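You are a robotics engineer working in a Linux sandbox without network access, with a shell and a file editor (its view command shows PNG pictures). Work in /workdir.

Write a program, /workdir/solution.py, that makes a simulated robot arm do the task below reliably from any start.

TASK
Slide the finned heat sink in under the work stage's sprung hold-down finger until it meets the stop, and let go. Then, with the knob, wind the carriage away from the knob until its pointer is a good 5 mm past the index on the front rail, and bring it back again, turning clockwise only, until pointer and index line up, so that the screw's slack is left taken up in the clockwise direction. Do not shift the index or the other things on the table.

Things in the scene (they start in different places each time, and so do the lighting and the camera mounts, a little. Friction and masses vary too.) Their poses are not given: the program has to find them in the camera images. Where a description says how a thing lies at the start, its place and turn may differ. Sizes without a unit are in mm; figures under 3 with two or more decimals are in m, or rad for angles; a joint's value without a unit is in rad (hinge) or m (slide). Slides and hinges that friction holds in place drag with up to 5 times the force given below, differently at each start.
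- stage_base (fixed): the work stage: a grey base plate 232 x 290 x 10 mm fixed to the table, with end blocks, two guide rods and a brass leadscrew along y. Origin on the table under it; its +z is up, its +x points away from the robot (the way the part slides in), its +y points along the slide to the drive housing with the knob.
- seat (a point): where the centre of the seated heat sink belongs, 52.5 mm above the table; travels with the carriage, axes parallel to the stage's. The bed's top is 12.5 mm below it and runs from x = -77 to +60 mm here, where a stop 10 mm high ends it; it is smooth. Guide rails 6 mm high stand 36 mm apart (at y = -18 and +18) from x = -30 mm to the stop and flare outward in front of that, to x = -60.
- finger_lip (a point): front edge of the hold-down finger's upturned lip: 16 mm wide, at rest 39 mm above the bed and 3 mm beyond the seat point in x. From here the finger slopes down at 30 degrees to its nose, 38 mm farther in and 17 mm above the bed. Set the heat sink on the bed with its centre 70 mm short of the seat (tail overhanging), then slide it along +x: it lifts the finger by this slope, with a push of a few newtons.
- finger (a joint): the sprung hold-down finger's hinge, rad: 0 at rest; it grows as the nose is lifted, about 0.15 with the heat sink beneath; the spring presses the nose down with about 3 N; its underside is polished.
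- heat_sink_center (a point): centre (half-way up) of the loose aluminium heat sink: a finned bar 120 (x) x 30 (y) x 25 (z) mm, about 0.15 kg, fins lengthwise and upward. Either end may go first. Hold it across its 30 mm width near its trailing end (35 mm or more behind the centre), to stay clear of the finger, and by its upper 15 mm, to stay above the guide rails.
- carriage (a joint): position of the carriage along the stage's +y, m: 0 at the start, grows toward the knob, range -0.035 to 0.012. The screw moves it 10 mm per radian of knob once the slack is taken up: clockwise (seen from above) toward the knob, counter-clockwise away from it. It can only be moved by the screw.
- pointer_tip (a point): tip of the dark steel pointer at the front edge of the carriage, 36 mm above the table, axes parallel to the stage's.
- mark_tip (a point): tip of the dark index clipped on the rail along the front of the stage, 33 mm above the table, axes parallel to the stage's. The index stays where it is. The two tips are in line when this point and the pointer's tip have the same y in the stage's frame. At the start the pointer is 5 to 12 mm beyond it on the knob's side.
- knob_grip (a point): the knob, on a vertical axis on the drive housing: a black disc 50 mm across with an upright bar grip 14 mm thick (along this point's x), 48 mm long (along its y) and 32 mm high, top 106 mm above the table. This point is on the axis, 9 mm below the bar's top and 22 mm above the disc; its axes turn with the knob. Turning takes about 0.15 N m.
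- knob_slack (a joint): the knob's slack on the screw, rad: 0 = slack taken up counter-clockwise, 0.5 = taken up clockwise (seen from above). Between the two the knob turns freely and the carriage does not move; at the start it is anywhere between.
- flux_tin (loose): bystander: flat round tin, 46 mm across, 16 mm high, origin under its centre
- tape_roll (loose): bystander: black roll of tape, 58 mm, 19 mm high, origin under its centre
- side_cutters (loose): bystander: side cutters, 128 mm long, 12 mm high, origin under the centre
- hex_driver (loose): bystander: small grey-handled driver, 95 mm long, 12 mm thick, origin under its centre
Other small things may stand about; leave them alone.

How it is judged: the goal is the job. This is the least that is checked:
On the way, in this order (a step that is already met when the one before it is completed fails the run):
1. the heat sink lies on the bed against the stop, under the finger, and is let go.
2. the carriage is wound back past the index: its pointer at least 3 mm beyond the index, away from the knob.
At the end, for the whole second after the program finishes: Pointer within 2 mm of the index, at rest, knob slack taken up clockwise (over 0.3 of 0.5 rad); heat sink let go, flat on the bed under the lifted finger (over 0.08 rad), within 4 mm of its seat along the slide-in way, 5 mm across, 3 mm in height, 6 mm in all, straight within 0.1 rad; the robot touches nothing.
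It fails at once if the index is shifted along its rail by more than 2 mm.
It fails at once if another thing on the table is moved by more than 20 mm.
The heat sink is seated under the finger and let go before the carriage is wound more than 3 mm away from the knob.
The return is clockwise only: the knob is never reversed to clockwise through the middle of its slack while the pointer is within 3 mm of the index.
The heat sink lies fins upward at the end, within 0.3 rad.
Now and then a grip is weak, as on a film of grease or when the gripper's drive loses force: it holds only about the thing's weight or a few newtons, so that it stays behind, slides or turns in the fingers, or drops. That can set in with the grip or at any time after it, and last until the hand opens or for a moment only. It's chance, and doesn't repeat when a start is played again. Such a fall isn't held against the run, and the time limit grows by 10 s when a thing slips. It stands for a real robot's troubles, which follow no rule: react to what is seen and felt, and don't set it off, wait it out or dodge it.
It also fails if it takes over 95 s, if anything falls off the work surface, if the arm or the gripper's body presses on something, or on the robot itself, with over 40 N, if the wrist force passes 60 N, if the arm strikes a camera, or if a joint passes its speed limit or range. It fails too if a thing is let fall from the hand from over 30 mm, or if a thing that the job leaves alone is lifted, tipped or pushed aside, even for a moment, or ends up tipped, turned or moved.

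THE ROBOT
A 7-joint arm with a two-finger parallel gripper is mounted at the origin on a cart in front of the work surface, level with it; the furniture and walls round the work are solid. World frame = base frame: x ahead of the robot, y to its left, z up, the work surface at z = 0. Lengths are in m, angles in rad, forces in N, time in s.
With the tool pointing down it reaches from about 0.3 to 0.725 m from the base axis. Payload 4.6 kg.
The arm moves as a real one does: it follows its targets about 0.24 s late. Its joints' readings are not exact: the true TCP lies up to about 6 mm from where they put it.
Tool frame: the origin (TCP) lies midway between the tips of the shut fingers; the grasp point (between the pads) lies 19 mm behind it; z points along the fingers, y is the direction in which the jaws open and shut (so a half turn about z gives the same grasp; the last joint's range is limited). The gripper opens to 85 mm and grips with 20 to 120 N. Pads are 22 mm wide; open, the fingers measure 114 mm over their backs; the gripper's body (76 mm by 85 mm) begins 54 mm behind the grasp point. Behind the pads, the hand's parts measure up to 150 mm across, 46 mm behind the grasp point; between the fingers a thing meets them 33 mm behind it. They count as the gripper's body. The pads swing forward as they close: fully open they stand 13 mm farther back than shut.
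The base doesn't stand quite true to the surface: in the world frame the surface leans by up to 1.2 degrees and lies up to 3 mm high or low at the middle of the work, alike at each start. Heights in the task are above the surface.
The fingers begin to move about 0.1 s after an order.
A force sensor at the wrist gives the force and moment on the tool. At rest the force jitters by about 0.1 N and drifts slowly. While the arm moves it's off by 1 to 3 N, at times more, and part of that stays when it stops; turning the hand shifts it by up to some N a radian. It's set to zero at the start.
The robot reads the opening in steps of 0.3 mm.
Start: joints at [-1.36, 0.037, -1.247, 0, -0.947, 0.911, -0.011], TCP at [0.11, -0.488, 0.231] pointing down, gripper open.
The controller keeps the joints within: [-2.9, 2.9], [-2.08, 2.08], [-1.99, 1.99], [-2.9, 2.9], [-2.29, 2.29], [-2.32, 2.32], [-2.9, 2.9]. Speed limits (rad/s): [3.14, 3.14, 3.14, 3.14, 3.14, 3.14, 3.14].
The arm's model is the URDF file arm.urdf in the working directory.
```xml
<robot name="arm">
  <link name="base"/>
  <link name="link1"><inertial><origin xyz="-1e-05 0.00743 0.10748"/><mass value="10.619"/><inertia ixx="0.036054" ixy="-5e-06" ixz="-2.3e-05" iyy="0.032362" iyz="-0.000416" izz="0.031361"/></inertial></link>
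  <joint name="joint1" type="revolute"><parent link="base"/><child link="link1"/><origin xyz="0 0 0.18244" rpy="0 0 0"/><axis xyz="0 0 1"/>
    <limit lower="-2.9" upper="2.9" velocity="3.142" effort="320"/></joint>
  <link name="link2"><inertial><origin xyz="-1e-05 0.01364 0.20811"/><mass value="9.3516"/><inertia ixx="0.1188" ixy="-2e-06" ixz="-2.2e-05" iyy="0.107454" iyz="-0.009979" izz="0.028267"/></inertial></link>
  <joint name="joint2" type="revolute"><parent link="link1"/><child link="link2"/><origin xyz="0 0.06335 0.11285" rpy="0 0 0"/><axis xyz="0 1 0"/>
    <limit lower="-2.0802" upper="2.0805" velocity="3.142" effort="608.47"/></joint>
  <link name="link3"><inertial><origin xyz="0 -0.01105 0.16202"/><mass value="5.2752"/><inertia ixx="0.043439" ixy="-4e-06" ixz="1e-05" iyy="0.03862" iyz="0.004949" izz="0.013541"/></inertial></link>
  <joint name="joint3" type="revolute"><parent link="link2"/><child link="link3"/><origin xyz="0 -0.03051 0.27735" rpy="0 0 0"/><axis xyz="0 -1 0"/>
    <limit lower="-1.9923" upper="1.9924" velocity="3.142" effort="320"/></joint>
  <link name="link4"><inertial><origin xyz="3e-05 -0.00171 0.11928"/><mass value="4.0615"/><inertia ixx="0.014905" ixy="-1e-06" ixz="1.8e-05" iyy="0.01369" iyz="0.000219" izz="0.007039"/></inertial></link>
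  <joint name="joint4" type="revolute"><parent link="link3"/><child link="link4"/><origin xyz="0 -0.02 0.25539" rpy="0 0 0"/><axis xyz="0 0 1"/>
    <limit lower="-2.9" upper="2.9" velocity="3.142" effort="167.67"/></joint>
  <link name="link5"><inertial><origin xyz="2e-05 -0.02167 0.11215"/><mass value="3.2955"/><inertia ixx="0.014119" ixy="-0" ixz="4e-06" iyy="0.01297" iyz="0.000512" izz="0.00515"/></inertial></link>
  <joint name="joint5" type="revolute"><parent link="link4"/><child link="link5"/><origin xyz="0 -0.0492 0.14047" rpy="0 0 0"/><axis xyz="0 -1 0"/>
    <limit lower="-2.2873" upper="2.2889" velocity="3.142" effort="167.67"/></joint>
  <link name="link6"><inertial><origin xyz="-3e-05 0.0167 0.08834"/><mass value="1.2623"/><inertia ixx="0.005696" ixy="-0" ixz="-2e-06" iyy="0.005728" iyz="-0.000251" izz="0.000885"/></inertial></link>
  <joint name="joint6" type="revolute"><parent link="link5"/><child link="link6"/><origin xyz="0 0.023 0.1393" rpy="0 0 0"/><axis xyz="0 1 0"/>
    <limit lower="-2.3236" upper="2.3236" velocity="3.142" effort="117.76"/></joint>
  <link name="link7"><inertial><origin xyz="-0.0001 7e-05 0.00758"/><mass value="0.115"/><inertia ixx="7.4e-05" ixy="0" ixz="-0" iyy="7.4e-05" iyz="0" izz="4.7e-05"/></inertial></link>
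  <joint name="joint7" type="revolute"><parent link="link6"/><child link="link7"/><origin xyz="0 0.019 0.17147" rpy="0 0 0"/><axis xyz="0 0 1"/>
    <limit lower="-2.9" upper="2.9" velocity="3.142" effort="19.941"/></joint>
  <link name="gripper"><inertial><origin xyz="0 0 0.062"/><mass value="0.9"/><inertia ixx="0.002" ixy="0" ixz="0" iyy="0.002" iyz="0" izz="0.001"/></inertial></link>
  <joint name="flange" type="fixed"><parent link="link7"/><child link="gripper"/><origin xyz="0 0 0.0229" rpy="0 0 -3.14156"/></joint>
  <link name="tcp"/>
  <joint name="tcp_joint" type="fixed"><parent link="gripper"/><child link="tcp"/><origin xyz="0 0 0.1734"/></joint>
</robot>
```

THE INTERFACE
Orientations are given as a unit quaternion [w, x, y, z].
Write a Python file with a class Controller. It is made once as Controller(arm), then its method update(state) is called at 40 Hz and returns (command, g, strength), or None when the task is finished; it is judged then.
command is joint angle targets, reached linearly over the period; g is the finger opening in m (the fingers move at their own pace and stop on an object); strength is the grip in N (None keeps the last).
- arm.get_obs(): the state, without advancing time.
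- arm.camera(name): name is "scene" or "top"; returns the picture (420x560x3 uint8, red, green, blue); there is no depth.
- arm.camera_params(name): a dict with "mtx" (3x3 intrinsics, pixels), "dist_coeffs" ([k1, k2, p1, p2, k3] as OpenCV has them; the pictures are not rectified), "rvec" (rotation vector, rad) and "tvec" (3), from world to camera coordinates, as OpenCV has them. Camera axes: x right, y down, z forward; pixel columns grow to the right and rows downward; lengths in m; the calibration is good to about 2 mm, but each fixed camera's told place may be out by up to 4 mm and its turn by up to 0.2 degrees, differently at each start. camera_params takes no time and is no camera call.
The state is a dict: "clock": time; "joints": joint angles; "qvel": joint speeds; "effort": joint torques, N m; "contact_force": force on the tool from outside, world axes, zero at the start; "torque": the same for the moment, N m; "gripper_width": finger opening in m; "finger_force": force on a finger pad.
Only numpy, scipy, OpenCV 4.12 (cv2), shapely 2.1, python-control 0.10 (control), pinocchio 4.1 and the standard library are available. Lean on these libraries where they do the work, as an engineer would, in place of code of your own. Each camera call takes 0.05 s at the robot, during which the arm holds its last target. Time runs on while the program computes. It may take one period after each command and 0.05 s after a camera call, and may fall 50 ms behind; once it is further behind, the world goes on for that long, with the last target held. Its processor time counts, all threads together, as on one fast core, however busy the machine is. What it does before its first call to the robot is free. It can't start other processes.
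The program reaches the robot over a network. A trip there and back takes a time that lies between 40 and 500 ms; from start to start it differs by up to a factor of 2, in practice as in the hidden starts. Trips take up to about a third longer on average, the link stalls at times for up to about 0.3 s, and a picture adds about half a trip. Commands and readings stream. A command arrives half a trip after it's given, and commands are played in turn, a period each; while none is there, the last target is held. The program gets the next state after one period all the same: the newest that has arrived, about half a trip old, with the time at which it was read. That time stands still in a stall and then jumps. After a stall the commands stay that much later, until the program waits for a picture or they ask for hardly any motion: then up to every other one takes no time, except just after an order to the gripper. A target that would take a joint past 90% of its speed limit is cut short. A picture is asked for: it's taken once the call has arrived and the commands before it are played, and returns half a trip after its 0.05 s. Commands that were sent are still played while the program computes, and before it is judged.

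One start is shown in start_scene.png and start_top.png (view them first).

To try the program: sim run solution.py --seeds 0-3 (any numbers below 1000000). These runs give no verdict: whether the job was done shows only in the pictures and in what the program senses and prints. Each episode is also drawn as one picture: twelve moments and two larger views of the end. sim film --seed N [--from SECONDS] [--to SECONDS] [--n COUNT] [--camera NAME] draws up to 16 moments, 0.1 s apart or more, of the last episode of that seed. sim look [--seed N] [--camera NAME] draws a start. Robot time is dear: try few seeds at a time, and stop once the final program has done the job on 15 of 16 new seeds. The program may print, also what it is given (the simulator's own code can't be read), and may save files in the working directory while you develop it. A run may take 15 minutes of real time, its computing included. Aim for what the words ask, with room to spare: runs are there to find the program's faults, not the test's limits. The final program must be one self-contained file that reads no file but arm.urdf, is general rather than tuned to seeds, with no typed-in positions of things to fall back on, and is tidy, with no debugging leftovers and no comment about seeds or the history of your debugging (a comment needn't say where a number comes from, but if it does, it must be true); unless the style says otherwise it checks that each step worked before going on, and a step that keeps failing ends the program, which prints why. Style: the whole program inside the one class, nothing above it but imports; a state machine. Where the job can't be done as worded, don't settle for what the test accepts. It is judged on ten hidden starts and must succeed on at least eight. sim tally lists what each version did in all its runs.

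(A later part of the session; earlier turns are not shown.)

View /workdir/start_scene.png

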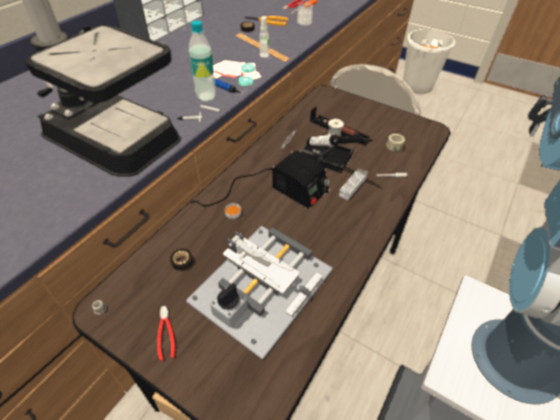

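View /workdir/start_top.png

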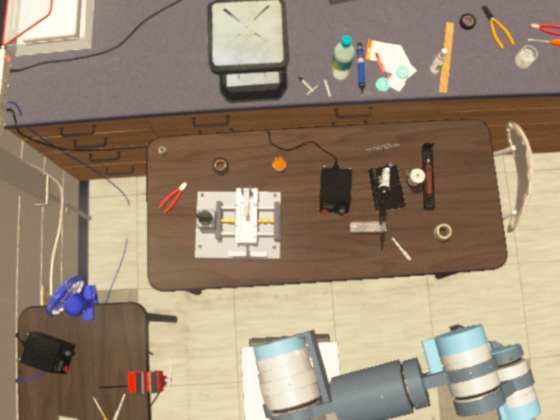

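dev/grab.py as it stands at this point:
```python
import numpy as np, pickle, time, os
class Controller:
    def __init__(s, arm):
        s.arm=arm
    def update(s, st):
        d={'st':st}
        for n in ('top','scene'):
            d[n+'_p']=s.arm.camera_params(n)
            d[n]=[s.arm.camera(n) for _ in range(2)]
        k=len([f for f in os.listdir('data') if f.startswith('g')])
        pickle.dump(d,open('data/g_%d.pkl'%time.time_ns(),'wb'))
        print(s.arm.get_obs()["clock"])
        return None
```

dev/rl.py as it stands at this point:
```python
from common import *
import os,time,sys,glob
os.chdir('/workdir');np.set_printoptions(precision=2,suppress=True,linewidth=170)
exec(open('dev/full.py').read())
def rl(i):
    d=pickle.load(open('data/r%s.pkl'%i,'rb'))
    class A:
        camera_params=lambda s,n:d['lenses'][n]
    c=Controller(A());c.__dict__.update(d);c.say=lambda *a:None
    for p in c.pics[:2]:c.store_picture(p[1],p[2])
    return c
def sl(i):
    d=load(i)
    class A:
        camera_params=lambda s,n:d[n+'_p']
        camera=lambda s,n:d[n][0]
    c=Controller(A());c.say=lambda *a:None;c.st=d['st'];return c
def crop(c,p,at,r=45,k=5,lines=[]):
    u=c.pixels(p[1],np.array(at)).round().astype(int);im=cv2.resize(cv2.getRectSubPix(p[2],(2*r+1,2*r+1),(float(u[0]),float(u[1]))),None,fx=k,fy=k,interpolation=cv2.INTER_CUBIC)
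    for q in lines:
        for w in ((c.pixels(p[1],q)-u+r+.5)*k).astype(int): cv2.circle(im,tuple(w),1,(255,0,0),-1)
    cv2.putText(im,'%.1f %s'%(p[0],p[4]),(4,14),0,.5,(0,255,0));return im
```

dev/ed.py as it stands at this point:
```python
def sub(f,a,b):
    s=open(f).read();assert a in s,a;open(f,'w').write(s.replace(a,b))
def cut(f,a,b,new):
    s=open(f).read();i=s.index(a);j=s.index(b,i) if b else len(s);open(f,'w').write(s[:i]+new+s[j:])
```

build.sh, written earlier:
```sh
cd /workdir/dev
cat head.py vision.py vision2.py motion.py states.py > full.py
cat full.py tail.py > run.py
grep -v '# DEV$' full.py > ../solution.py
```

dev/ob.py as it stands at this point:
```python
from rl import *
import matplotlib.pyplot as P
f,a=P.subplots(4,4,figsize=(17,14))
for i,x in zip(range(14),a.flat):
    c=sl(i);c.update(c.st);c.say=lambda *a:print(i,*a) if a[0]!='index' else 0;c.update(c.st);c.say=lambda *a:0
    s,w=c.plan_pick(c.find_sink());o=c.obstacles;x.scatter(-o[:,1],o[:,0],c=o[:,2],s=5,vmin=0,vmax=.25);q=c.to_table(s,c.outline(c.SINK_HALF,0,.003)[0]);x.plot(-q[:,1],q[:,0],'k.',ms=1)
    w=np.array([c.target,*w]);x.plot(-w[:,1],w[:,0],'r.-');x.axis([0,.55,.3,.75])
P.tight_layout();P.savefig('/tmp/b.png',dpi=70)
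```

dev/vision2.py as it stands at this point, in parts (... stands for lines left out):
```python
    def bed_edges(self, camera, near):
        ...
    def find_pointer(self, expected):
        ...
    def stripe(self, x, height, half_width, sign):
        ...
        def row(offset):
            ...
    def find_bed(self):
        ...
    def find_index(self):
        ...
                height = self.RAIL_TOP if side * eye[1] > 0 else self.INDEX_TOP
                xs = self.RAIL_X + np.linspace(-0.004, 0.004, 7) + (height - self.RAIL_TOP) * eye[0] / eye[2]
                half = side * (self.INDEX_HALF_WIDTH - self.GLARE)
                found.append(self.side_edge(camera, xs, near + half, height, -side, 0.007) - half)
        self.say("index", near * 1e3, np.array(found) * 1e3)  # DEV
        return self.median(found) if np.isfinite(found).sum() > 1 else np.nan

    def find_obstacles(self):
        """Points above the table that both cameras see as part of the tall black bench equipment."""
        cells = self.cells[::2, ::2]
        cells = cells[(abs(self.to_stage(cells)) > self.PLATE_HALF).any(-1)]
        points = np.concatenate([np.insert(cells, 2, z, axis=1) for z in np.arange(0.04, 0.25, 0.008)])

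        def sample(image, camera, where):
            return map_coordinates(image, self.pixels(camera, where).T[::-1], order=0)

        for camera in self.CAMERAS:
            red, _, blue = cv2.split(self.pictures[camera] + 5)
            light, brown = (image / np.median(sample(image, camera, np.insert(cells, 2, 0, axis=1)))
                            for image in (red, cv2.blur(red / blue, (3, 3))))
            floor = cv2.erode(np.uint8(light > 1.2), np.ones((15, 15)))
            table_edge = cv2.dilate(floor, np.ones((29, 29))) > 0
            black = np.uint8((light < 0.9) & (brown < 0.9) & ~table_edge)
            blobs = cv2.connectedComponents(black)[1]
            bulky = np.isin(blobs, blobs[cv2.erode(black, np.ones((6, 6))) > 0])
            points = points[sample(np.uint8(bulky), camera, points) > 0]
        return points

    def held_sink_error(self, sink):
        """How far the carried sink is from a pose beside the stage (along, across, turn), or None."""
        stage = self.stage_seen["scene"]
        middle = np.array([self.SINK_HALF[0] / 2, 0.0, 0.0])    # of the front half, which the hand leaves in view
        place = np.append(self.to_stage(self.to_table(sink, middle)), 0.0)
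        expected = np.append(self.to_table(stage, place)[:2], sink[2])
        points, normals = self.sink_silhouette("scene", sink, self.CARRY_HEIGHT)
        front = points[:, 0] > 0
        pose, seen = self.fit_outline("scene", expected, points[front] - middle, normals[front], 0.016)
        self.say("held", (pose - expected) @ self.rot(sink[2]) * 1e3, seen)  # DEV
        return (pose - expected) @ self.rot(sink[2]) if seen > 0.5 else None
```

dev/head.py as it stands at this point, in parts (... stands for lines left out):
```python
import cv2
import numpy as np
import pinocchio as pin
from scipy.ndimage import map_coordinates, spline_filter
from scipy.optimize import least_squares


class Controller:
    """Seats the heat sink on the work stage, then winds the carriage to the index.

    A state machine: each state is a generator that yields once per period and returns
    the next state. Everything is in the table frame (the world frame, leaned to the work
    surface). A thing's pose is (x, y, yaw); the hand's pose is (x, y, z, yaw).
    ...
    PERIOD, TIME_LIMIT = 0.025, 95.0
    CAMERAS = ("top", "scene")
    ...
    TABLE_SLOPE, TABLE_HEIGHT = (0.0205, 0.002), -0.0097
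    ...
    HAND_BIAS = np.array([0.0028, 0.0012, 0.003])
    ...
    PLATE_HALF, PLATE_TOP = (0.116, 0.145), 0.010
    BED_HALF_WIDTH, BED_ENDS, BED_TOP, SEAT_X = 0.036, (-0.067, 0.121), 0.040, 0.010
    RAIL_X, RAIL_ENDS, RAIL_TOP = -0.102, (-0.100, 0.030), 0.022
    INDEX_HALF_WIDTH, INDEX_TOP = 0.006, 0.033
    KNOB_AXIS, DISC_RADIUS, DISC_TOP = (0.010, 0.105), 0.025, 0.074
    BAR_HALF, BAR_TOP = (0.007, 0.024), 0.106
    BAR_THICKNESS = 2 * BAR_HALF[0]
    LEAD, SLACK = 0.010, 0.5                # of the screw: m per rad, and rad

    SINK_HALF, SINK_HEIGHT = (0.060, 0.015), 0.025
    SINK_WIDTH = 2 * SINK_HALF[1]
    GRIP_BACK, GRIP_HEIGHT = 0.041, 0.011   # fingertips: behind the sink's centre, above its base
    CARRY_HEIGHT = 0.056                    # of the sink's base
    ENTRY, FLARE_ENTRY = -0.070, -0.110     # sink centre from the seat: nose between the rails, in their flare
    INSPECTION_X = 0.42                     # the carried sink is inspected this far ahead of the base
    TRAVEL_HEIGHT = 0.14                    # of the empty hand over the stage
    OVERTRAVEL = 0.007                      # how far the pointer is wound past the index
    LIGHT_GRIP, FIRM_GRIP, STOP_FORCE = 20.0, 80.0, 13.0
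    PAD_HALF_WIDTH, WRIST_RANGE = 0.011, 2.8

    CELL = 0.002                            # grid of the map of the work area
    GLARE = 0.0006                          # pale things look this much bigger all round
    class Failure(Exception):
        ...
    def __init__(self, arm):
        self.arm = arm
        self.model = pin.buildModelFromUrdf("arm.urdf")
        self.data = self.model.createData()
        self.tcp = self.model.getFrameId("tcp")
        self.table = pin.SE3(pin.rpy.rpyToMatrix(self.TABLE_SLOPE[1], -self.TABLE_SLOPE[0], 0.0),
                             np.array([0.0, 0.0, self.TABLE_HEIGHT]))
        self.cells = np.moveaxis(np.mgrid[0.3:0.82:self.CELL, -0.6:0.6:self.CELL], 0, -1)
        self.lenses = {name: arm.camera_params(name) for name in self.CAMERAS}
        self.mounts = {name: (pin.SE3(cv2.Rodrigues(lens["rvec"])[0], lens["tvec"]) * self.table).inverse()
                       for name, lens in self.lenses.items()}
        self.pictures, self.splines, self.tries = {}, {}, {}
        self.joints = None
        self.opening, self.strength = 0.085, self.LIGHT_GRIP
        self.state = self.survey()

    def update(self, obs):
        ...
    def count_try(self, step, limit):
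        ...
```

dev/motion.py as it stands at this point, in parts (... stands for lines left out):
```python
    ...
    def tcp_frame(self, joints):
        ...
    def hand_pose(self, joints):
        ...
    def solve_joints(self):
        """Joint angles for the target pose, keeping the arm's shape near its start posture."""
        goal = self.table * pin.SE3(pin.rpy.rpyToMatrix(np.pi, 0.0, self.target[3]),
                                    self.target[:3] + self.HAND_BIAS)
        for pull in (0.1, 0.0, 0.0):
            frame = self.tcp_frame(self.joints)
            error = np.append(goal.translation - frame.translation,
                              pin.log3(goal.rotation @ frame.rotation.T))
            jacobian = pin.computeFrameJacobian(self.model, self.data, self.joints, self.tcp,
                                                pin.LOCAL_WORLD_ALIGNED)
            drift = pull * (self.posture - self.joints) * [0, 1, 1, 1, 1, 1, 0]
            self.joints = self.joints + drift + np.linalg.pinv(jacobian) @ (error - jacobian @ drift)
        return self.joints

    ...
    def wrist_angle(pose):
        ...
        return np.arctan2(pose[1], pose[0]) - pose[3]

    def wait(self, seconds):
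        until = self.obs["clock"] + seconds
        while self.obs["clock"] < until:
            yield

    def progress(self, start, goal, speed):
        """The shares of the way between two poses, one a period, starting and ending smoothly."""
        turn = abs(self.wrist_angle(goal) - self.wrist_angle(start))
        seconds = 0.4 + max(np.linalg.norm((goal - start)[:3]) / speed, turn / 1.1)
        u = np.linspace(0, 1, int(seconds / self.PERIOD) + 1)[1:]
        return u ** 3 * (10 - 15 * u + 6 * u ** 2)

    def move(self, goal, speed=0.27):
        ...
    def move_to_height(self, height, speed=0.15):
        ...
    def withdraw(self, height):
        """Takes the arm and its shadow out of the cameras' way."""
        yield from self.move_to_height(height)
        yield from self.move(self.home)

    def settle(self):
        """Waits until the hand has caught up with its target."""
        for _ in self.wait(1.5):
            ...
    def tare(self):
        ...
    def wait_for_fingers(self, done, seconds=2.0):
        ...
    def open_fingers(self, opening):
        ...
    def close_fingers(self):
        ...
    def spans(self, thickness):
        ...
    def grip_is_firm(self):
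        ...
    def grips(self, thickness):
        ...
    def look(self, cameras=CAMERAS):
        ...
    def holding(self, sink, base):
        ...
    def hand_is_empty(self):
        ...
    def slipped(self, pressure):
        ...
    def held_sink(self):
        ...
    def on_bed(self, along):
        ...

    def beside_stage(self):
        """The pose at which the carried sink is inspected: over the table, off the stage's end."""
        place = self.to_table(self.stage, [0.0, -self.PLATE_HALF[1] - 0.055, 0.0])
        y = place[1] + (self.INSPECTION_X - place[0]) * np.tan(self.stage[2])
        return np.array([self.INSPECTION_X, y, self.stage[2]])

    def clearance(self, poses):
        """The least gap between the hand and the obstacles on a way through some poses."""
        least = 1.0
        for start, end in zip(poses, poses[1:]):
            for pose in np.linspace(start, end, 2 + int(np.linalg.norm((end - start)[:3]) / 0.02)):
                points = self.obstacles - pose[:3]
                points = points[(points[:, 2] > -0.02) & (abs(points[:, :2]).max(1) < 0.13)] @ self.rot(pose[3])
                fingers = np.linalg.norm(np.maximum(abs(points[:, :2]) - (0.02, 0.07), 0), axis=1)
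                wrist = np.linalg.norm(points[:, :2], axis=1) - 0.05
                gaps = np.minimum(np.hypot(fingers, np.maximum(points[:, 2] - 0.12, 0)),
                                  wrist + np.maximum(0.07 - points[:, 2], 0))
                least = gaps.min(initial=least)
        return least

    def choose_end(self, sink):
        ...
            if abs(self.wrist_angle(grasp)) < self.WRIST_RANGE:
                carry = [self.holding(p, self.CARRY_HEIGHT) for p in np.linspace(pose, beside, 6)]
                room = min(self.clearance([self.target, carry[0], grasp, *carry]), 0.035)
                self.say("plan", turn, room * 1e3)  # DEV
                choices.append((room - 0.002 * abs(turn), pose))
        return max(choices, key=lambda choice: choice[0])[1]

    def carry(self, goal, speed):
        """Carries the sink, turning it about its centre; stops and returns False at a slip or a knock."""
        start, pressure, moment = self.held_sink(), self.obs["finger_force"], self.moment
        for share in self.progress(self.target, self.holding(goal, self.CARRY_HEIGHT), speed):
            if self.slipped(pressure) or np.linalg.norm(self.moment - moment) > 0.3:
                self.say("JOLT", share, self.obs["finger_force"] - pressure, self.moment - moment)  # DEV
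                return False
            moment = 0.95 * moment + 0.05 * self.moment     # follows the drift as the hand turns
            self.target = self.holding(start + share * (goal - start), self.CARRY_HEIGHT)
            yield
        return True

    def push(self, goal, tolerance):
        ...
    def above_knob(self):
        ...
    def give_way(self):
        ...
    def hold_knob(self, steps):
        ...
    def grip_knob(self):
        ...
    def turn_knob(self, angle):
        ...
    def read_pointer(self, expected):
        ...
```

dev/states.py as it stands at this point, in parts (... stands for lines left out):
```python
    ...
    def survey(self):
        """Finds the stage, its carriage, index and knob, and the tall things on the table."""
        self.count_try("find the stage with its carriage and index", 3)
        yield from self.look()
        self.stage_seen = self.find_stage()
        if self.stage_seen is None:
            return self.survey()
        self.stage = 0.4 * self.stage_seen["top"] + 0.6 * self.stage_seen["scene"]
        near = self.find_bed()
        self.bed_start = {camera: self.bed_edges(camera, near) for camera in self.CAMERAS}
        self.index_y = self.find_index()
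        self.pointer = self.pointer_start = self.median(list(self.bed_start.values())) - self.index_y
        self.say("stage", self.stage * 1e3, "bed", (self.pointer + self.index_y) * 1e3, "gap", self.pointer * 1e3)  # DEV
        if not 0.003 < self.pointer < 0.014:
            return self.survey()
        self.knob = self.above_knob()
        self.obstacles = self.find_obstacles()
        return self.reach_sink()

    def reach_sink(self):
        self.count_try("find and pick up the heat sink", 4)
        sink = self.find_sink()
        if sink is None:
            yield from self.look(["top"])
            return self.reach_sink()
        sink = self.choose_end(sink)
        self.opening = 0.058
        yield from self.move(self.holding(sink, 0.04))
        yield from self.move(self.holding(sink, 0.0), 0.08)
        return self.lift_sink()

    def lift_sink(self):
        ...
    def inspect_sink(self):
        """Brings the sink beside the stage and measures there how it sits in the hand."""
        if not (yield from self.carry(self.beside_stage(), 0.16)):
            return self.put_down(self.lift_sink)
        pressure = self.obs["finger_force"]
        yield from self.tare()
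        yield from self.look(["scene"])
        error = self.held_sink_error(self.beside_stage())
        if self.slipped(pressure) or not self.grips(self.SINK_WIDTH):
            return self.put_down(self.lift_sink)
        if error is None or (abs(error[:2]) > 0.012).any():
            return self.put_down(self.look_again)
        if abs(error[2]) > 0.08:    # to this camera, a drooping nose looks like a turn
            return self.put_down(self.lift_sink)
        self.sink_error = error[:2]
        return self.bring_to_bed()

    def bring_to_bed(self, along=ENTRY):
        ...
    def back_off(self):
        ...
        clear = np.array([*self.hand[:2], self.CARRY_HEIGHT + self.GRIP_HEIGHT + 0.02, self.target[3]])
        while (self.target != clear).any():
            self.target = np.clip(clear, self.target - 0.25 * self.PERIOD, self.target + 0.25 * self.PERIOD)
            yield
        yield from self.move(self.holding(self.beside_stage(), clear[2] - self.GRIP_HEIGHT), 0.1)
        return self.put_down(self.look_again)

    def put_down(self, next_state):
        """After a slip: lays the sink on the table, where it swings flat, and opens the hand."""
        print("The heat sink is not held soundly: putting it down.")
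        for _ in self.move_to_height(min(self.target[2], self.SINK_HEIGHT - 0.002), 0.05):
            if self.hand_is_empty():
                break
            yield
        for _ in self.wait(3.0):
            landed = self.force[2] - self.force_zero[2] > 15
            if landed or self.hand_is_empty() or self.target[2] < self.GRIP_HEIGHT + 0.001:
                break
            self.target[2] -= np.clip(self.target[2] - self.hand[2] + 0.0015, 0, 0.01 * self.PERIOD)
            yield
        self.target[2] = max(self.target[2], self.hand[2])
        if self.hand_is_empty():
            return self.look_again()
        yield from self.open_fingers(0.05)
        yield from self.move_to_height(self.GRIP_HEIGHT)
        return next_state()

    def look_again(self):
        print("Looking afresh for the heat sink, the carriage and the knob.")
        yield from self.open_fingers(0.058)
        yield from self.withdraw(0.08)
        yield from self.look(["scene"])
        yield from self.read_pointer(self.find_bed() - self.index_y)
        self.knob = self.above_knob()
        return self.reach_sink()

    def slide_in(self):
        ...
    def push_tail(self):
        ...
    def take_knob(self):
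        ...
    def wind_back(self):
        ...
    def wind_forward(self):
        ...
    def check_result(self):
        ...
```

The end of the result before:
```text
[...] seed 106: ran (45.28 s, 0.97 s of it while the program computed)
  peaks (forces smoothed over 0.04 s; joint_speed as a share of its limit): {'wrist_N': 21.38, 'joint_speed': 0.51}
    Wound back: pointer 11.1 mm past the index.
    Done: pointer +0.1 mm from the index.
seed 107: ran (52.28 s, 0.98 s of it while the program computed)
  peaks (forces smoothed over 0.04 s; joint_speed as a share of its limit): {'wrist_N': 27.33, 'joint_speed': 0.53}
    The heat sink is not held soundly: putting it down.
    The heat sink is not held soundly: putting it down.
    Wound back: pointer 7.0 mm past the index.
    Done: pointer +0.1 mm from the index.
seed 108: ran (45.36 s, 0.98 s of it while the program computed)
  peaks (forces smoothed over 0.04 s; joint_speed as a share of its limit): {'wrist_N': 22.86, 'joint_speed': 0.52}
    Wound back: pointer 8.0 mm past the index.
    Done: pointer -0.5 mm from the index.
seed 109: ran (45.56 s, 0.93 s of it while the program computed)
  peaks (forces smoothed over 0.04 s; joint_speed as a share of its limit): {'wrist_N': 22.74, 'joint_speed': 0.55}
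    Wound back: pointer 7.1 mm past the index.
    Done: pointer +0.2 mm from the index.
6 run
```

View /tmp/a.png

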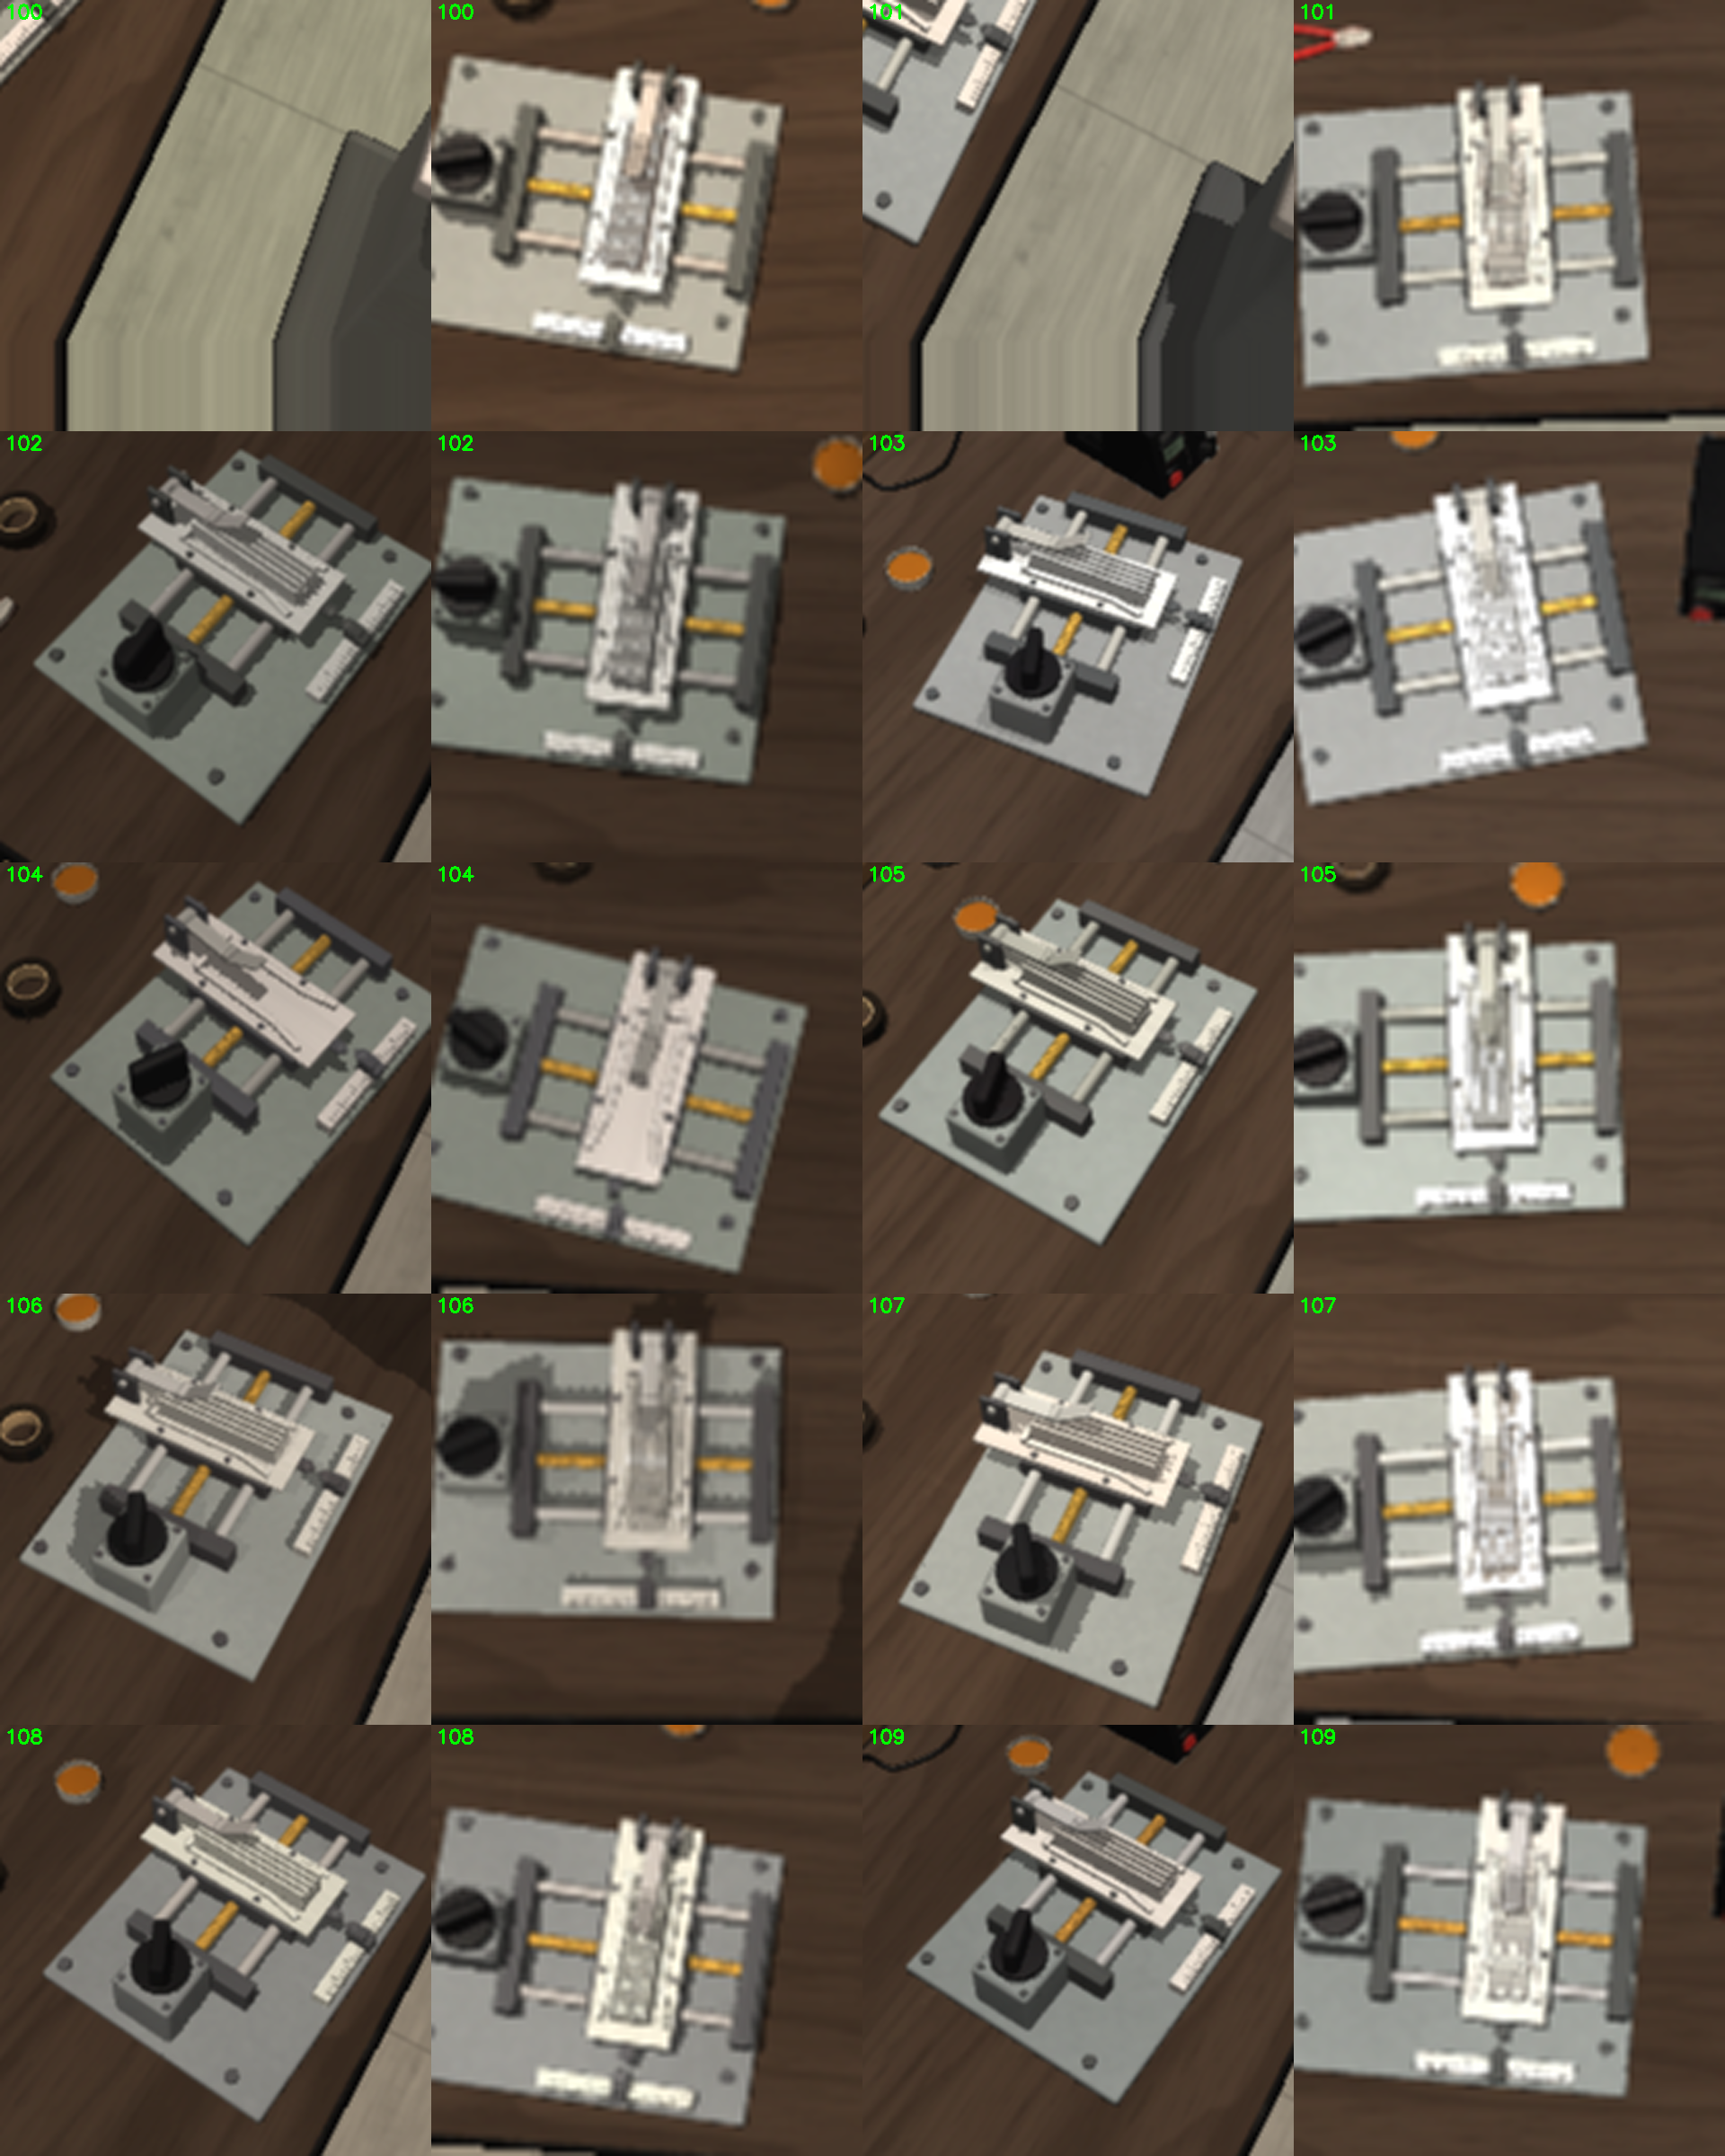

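```bash
cd /workdir; sim run dev/grab.py --seeds 104 >/dev/null; mv data/g_* data/s14.pkl; cd dev; python3 -c "
from rl import *
import matplotlib.pyplot as P
c=sl(14);c.update(c.st);c.say=print;c.update(c.st);s=c.choose_end(c.find_sink());print(s,c.holding(s,0))
f,a=P.subplots(1,2,figsize=(14,7));o=c.obstacles;a[0].scatter(-o[:,1],o[:,0],c=o[:,2],s=15);q=c.to_table(s,c.outline(c.SINK_HALF,0,.003)[0]);a[0].plot(-q[:,1],q[:,0],'k.');w=np.array([c.home,c.holding(s,0)]);a[0].plot(-w[:,1],w[:,0],'r.-');a[0].axis([0.05,.5,.3,.75])
m=o[:,1]<-.27;a[1].plot(o[m,0],o[m,2],'.');a[1].grid();P.savefig('/tmp/b.png',dpi=80)
for i in range(15):
  c=sl(i);c.update(c.st);c.update(c.st);o=c.obstacles;o=o[o[:,1]<-.27];print(o[o[:,0].argmin()]*1e3,end='')
"
```

View /tmp/b.png

```bash
cd /workdir; cp $(ls pics/film_*_104.png|head -1) /tmp/c.png
```

View /tmp/c.png

```text
index -36.999999999999964 [-37.57 -35.87 -37.28 -37.53]
stage [ 510.47  153.78 -186.36] bed -29.768107501815592 gap 7.640156710146284
plan -1.1784735624958684 -47.655139142289144
plan 1.9631190910939247 -23.882993700469637
plan -1.1784735624958684 -47.655139142289144
plan 1.9631190910939247 -23.882993700469637
[ 0.53 -0.22  1.78] [ 0.54 -0.26  0.01  1.78]
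[ 508. -308.  176.][ 504. -316.  168.][ 512. -312.  168.][ 512. -312.  176.][ 512. -312.  176.][ 512. -312.  176.][ 524. -316.  168.][ 516. -316.  168.][ 512. -312.  168.][ 508. -304.  176.][ 512. -308.  168.][ 504. -308.  176.][ 508. -308.  176.][ 512. -312.  168.][ 508. -312.  176.]
```

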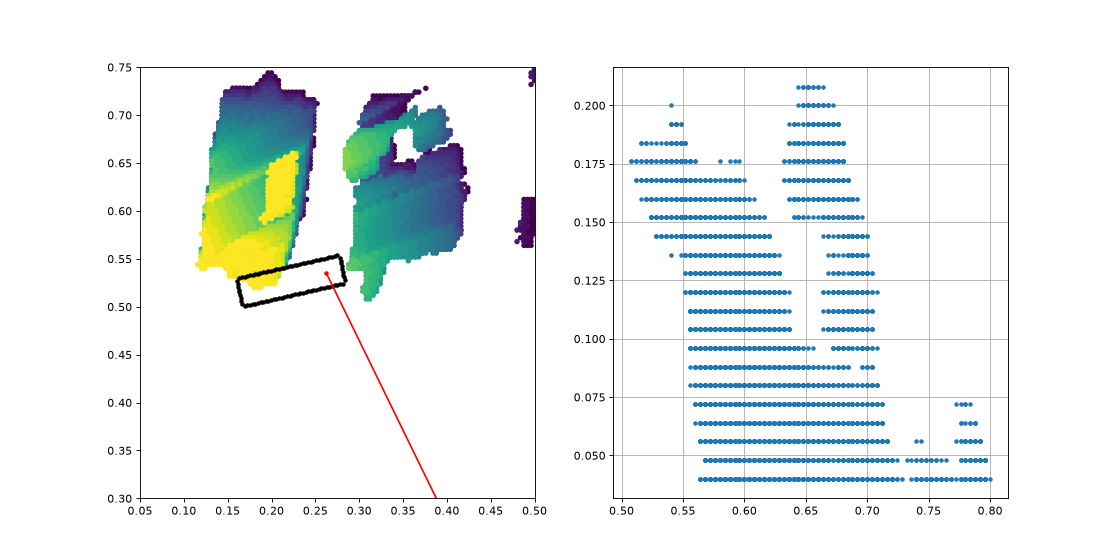

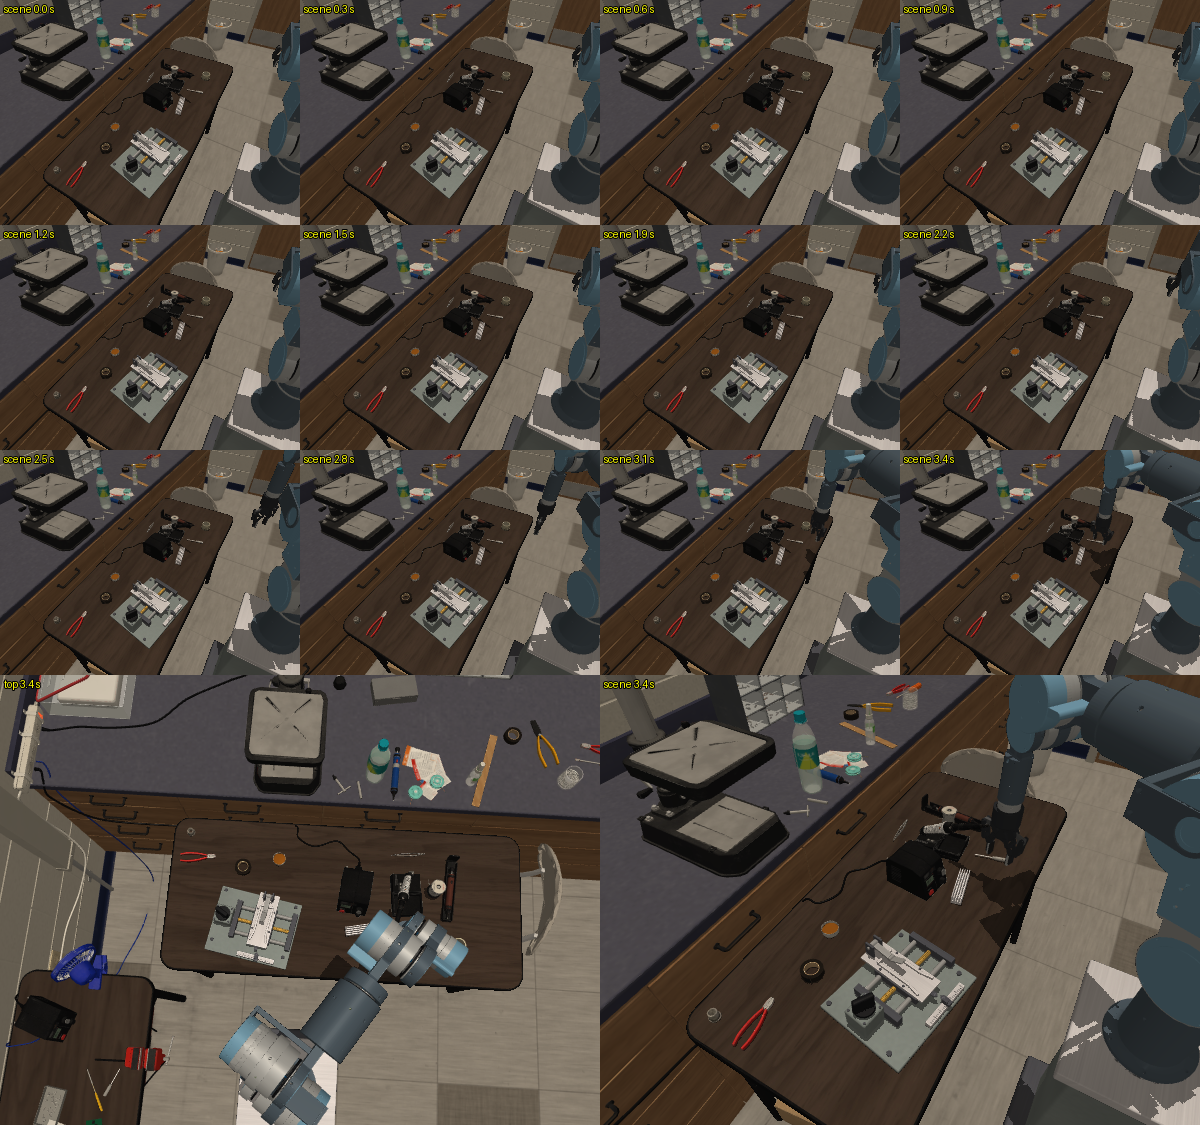

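```bash
cd /workdir/dev; python3 - <<'E'
from ed import *
cut('vision2.py','    def find_obstacles','    def held_sink_error','''    def find_obstacles(self):
        """Points above the table that may belong to the tall black bench equipment."""
        cells = self.cells[::2, ::2]
        cells = cells[(abs(self.to_stage(cells)) > self.PLATE_HALF).any(-1)]
        ground = np.insert(cells, 2, 0.0, axis=1)
        points = ground + np.arange(0.03, 0.25, 0.008)[:, None, None] * [0, 0, 1]

        def sample(image, camera, where):
            return map_coordinates(image, np.moveaxis(self.pixels(camera, where), -1, 0)[::-1], order=0)

        def against_table(image, camera):
            return image / np.median(sample(image, camera, ground))

        def grow(mask, size):
            return cv2.dilate(np.uint8(mask), np.ones((size, size))) > 0

        def shrink(mask, size):
            return ~grow(~mask, size)

        red, _, blue = cv2.split(self.pictures["top"] + 5)
        light, brown = against_table(red, "top"), against_table(cv2.blur(red / blue, (3, 3)), "top")
        table_edge = grow(shrink(light > 1.2, 15), 29)
        black = (light < 0.9) & (brown < 0.9) & ~table_edge     # shadows stay brown
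        bulky = grow(shrink(shrink(grow(black, 5), 5), 9), 9)
        blobs = cv2.connectedComponents(np.uint8(black))[1]
        slender = np.isin(blobs, blobs[bulky & black]) & ~grow(bulky, 5)
        tips = slender & ~grow(bulky, 13)
        for _ in range(8):      # a thin tip is too blurred to show its colour
            tips = grow(tips, 3) & (light < 0.85) & ~grow(bulky, 13)

        # Bulky things stand on the table; slender parts may jut out over it.
        standing = sample(bulky, "top", points) & sample(bulky, "top", ground)
        jutting = sample(slender | tips, "top", points)
        dark = grow(against_table(self.pictures["scene"][..., 0], "scene") < 0.8, 3)
        return points[(standing | jutting) & sample(dark, "scene", points)]

''')
sub('head.py',"        self.joints = None\n","        self.joints = None\n        self.lean = np.zeros(3)     # of the hand from upright: a rotation vector that turns with its yaw\n")
sub('motion.py','''        goal = self.table * pin.SE3(pin.rpy.rpyToMatrix(np.pi, 0.0, self.target[3]),
                                    self.target[:3] + self.HAND_BIAS)
''','''        attitude = self.rot(self.target[3]) @ pin.exp3(self.lean) @ np.diag([1.0, -1.0, -1.0])
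        goal = self.table * pin.SE3(attitude, self.target[:3] + self.HAND_BIAS)
''')
cut('motion.py','    def progress','    def move(','''    def ramp(self, seconds):
        """Shares from 0 to 1, one a period, starting and ending smoothly."""
        u = np.linspace(0, 1, int(seconds / self.PERIOD) + 1)[1:]
        return u ** 3 * (10 - 15 * u + 6 * u ** 2)

    def progress(self, start, goal, speed):
        """A ramp long enough for the way between two hand poses."""
        turn = abs(self.wrist_angle(goal) - self.wrist_angle(start))
        return self.ramp(0.4 + max(np.linalg.norm((goal - start)[:3]) / speed, turn / 1.1))

    def lean_hand(self, lean):
        start = self.lean
        for share in self.ramp(3.0 * np.linalg.norm(lean - start)):
            self.lean = (1 - share) * start + share * lean
            yield

''')
sub('motion.py','''        yield from self.move_to_height(height)
        yield from self.move(self.home)
''','''        yield from self.move_to_height(height)
        if height < self.TRAVEL_HEIGHT:
            yield from self.move(self.holding(self.drawn_out(self.held_sink()), height - self.GRIP_HEIGHT))
            yield from self.lean_hand(np.zeros(3))
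        yield from self.move(self.home)
''')
cut('motion.py','    def clearance','    def carry(','''    def drawn_out(self, sink):
        """A sink's pose, shifted toward the robot until it is clear of the bench equipment."""
        return np.array([min(sink[0], self.CLEAR_X), *sink[1:]])

    def clearance(self, poses, lean):
        """The least gap between the hand and the obstacles on a way through some poses."""
        tree, least = self.obstacles, self.AMPLE_ROOM
        for start, end in zip(poses, poses[1:]):
            for pose in np.linspace(start, end, 2 + int(np.linalg.norm((end - start)[:3]) / 0.02)):
                axes = self.rot(pose[3]) @ pin.exp3(lean)
                near = tree.query_ball_point(pose[:3] + 0.11 * axes[:, 2], 0.14)
                x, y, z = ((tree.data[near] - pose[:3]) @ axes).T
                half_span = np.interp(z, (0.0, 0.035, 0.06, 0.085, 0.13), (0.035, 0.045, 0.07, 0.07, 0.03))
                fingers = np.maximum(abs(x) - 0.02, abs(y) - half_span)
                wrist = np.maximum(np.hypot(x, y) - 0.045, 0.07 - z)
                least = np.maximum(np.minimum(fingers, wrist), -z).min(initial=least)
        return least

    def plan_grasp(self, sink):
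        """Chooses the end to hold and, in a tight spot, a lean; returns the sink's pose and the lean."""
        beside, plans = self.beside_stage(), []
        leans = [np.zeros(3)] + [self.LEAN * self.rot(k * np.pi / 4)[:, 0] for k in range(8)]
        for lean in leans:
            for half_turns in (-1, 0, 1):
                turn = self.wrap(sink[2] - beside[2], np.pi) + half_turns * np.pi
                pose = np.append(sink[:2], beside[2] + turn)
                grasp = self.holding(pose, 0.0)
                if abs(self.wrist_angle(grasp)) + np.linalg.norm(lean) > self.WRIST_RANGE - 0.1:
                    continue
                way_out = [pose, *np.linspace(self.drawn_out(pose), beside, 6)]
                room = self.clearance([grasp] + [self.holding(p, self.CARRY_HEIGHT) for p in way_out], lean)
                awkward = 0.001 * abs(turn) + 0.02 * np.linalg.norm(lean) + 0.01 * abs(lean[0])
                plans.append((room - awkward, room, pose, lean))
            if plans and max(plan[1] for plan in plans) >= self.AMPLE_ROOM and not lean.any():
                break
        _, room, pose, lean = max(plans, key=lambda plan: plan[0])
        self.say("plan", pose, room * 1e3, lean)  # DEV
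        self.room = room  # DEV
        if room < 0:
            raise self.Failure("there is no room for the hand at the heat sink")
        return pose, lean

''')
sub('head.py','import least_squares\n','import least_squares\nfrom scipy.spatial import KDTree\n')
cut('head.py','    INSPECTION_X','    TRAVEL_HEIGHT','''    CLEAR_X = 0.415                         # the sink is turned and inspected this near the base
    AMPLE_ROOM, LEAN = 0.022, 0.3           # gap wanted round the hand; its lean where there is less
''')
sub('motion.py','INSPECTION_X','CLEAR_X')
sub('states.py','self.obstacles = self.find_obstacles()','self.obstacles = KDTree(self.find_obstacles())')
cut('states.py','        sink = self.choose_end','        return self.lift_sink()','''        sink, lean = self.plan_grasp(sink)
        self.opening = 0.054
        yield from self.move(self.holding(self.drawn_out(sink), 0.035))
        yield from self.lean_hand(lean)
        yield from self.move(self.holding(sink, 0.035), 0.15)
        # A sideways lean lowers one fingertip.
        yield from self.move(self.holding(sink, 0.007 * abs(lean[0])), 0.08)
''')
sub('states.py','''        if not (yield from self.carry(self.beside_stage(), 0.16)):
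            return self.put_down(self.lift_sink)
''','''        for goal in (self.drawn_out(self.held_sink()), self.beside_stage()):
            if not (yield from self.carry(goal, 0.16)):
                return self.put_down(self.lift_sink)
        if self.lean.any():
            return self.put_down(self.lift_sink, "was fetched with the hand leaning")
''')
sub('states.py','''next_state):
        """After a slip: lays''','''next_state, reason="is not held soundly"):
        """Lays''')
sub('states.py','print("The heat sink is not held soundly: putting','print(f"The heat sink {reason}: putting')
sub('states.py','''        yield from self.open_fingers(0.05)
''','''        yield from self.open_fingers(0.05)
        yield from self.lean_hand(np.zeros(3))
''')
sub('states.py','open_fingers(0.058)','open_fingers(0.054)')
sub('states.py','self.withdraw(0.08)','self.withdraw(self.CARRY_HEIGHT)')
E
sh build.sh; cat > ob.py <<'E'
from rl import *
import matplotlib.pyplot as P
f,a=P.subplots(4,4,figsize=(17,14));rng=np.random.default_rng(0);R=[]
# reference shapes from the triangulated corners
T=[np.array([.489,-.297,.188])+t*np.array([.1,-.03,-.045])+min(.003+t*.016,.012)*np.array([0,np.cos(b),np.sin(b)]) for t in np.linspace(0,1.5,30) for b in np.arange(0,6.2,.8)]
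T+=[[.582+.25*z+.06*(y+.13),y,z] for y in np.linspace(-.24,-.125,20) for z in np.linspace(0,.115,15)]
T=KDTree(T);Q=[];V=[]
for i,x in zip(range(15),a.flat):
    c=sl(i);c.update(c.st);t=time.process_time();c.update(c.st);o=c.obstacles.data;x.scatter(-o[:,1],o[:,0],c=o[:,2],s=5,vmin=0,vmax=.25);x.axis([0,.55,.3,.75]);k=o[o[:,1]<-.26]
    print(i,k[k[:,0].argmin()]*1e3,round(c.room*1e3),round(time.process_time()-t,2),c.plan_grasp(c.find_sink()));M=c.obstacles
    for j in range(12):
        s=np.array([rng.uniform(.44,.53),rng.uniform(-.34,-.1),rng.uniform(0,np.pi)])
        if c.to_table(s,c.outline(c.SINK_HALF,0,.003)[0])[:,0].max()>.565 and s[1]<-.12:continue
        c.obstacles=M
        try:p,l=c.plan_grasp(s)
        except c.Failure: print('none',s,c.room);continue
        c.obstacles=T;W=[c.holding(p,0)]+[c.holding(q,.056) for q in [p,*np.linspace(c.drawn_out(p),c.beside_stage(),6)]]
        so=c.holding(c.drawn_out(p),.035)
        R.append((c.room,c.clearance(W,l),c.clearance([c.home,so],l*0),l.any(),abs(l[0])>.1));x.plot(-s[1],s[0],'r.' if l.any() else 'g.')
        c.joints=c.posture;c.target=c.home.copy();c.lean=l*0;c.obs=dict(c.st)
        def g():
            yield from c.move(so);yield from c.lean_hand(l);yield from c.move(W[0],.15);yield from c.move(W[1],.08);yield from c.carry(c.drawn_out(p),.16);yield from c.carry(c.beside_stage(),.16);yield from c.move_to_height(.011);yield from c.lean_hand(l*0)
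        q=np.array([c.solve_joints() for _ in g()]);Q.append(abs(q).max(0));V.append(abs(np.diff(q,axis=0)).max(0)*40);assert not c.lean.any()
R=np.array(R);print(len(R),np.sort(R[:,:3],0)[:10].T*1e3,R[:,3:].mean(0),np.max(Q,0),np.max(V,0),sep='\n')
P.tight_layout();P.savefig('/tmp/b.png',dpi=70)
E
python3 ob.py
```

View /tmp/b.png

```text
0 [ 500. -304.  174.] 22 0.89 (array([ 0.49, -0.12,  0.36]), array([0., 0., 0.]))
1 [ 496. -320.  166.] 22 0.77 (array([ 0.45, -0.27, -1.7 ]), array([0., 0., 0.]))
2 [ 504. -308.  174.] 22 0.79 (array([ 0.52, -0.11,  0.64]), array([0., 0., 0.]))
3 [ 504. -312.  174.] 22 0.76 (array([ 0.41, -0.17,  1.12]), array([0., 0., 0.]))
none [ 0.53 -0.25  1.74] -0.00027603832672003226
4 [ 504. -312.  174.] 22 0.77 (array([ 0.44, -0.16,  1.16]), array([0., 0., 0.]))
5 [ 496. -292.  190.] 22 0.77 (array([ 0.47, -0.19, -0.41]), array([0., 0., 0.]))
6 [ 500. -292.  190.] 22 0.77 (array([ 0.45, -0.23, -0.95]), array([0., 0., 0.]))
7 [ 504. -304.  182.] 22 0.81 (array([ 0.45, -0.33, -1.16]), array([0., 0., 0.]))
none [ 0.53 -0.15  1.53] -0.0015927622727587507
8 [ 492. -288.  190.] 22 0.77 (array([ 0.47, -0.1 , -1.37]), array([0., 0., 0.]))
9 [ 492. -292.  182.] 22 0.79 (array([ 0.4 , -0.3 ,  1.26]), array([0., 0., 0.]))
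10 [ 500. -304.  182.] 22 0.79 (array([ 0.41, -0.34,  1.01]), array([0., 0., 0.]))
11 [ 496. -308.  182.] 22 0.79 (array([ 0.4 , -0.28, -1.25]), array([0., 0., 0.]))
12 [ 504. -308.  174.] 21 0.86 (array([ 0.5 , -0.18,  1.02]), array([-0. , -0.3,  0. ]))
13 [ 496. -308.  174.] 22 0.79 (array([ 0.47, -0.12, -0.05]), array([0., 0., 0.]))
14 [ 500. -312.  174.] 6 0.88 (array([ 0.53, -0.22, -1.36]), array([ 0.21, -0.21,  0.  ]))
148
[[ 1.7   4.99  5.31  5.53  6.19  6.3   6.55 13.51 13.69 15.31]
 [-4.13 -1.29  2.81  2.96  3.96  4.66  6.89  7.89  9.13  9.42]
 [22.   22.   22.   22.   22.   22.   22.   22.   22.   22.  ]]
[0.26 0.1 ]
[1.38 0.8  2.34 0.32 1.21 0.99 2.47]
[1.56 1.14 1.   0.82 0.44 0.72 2.69]
```

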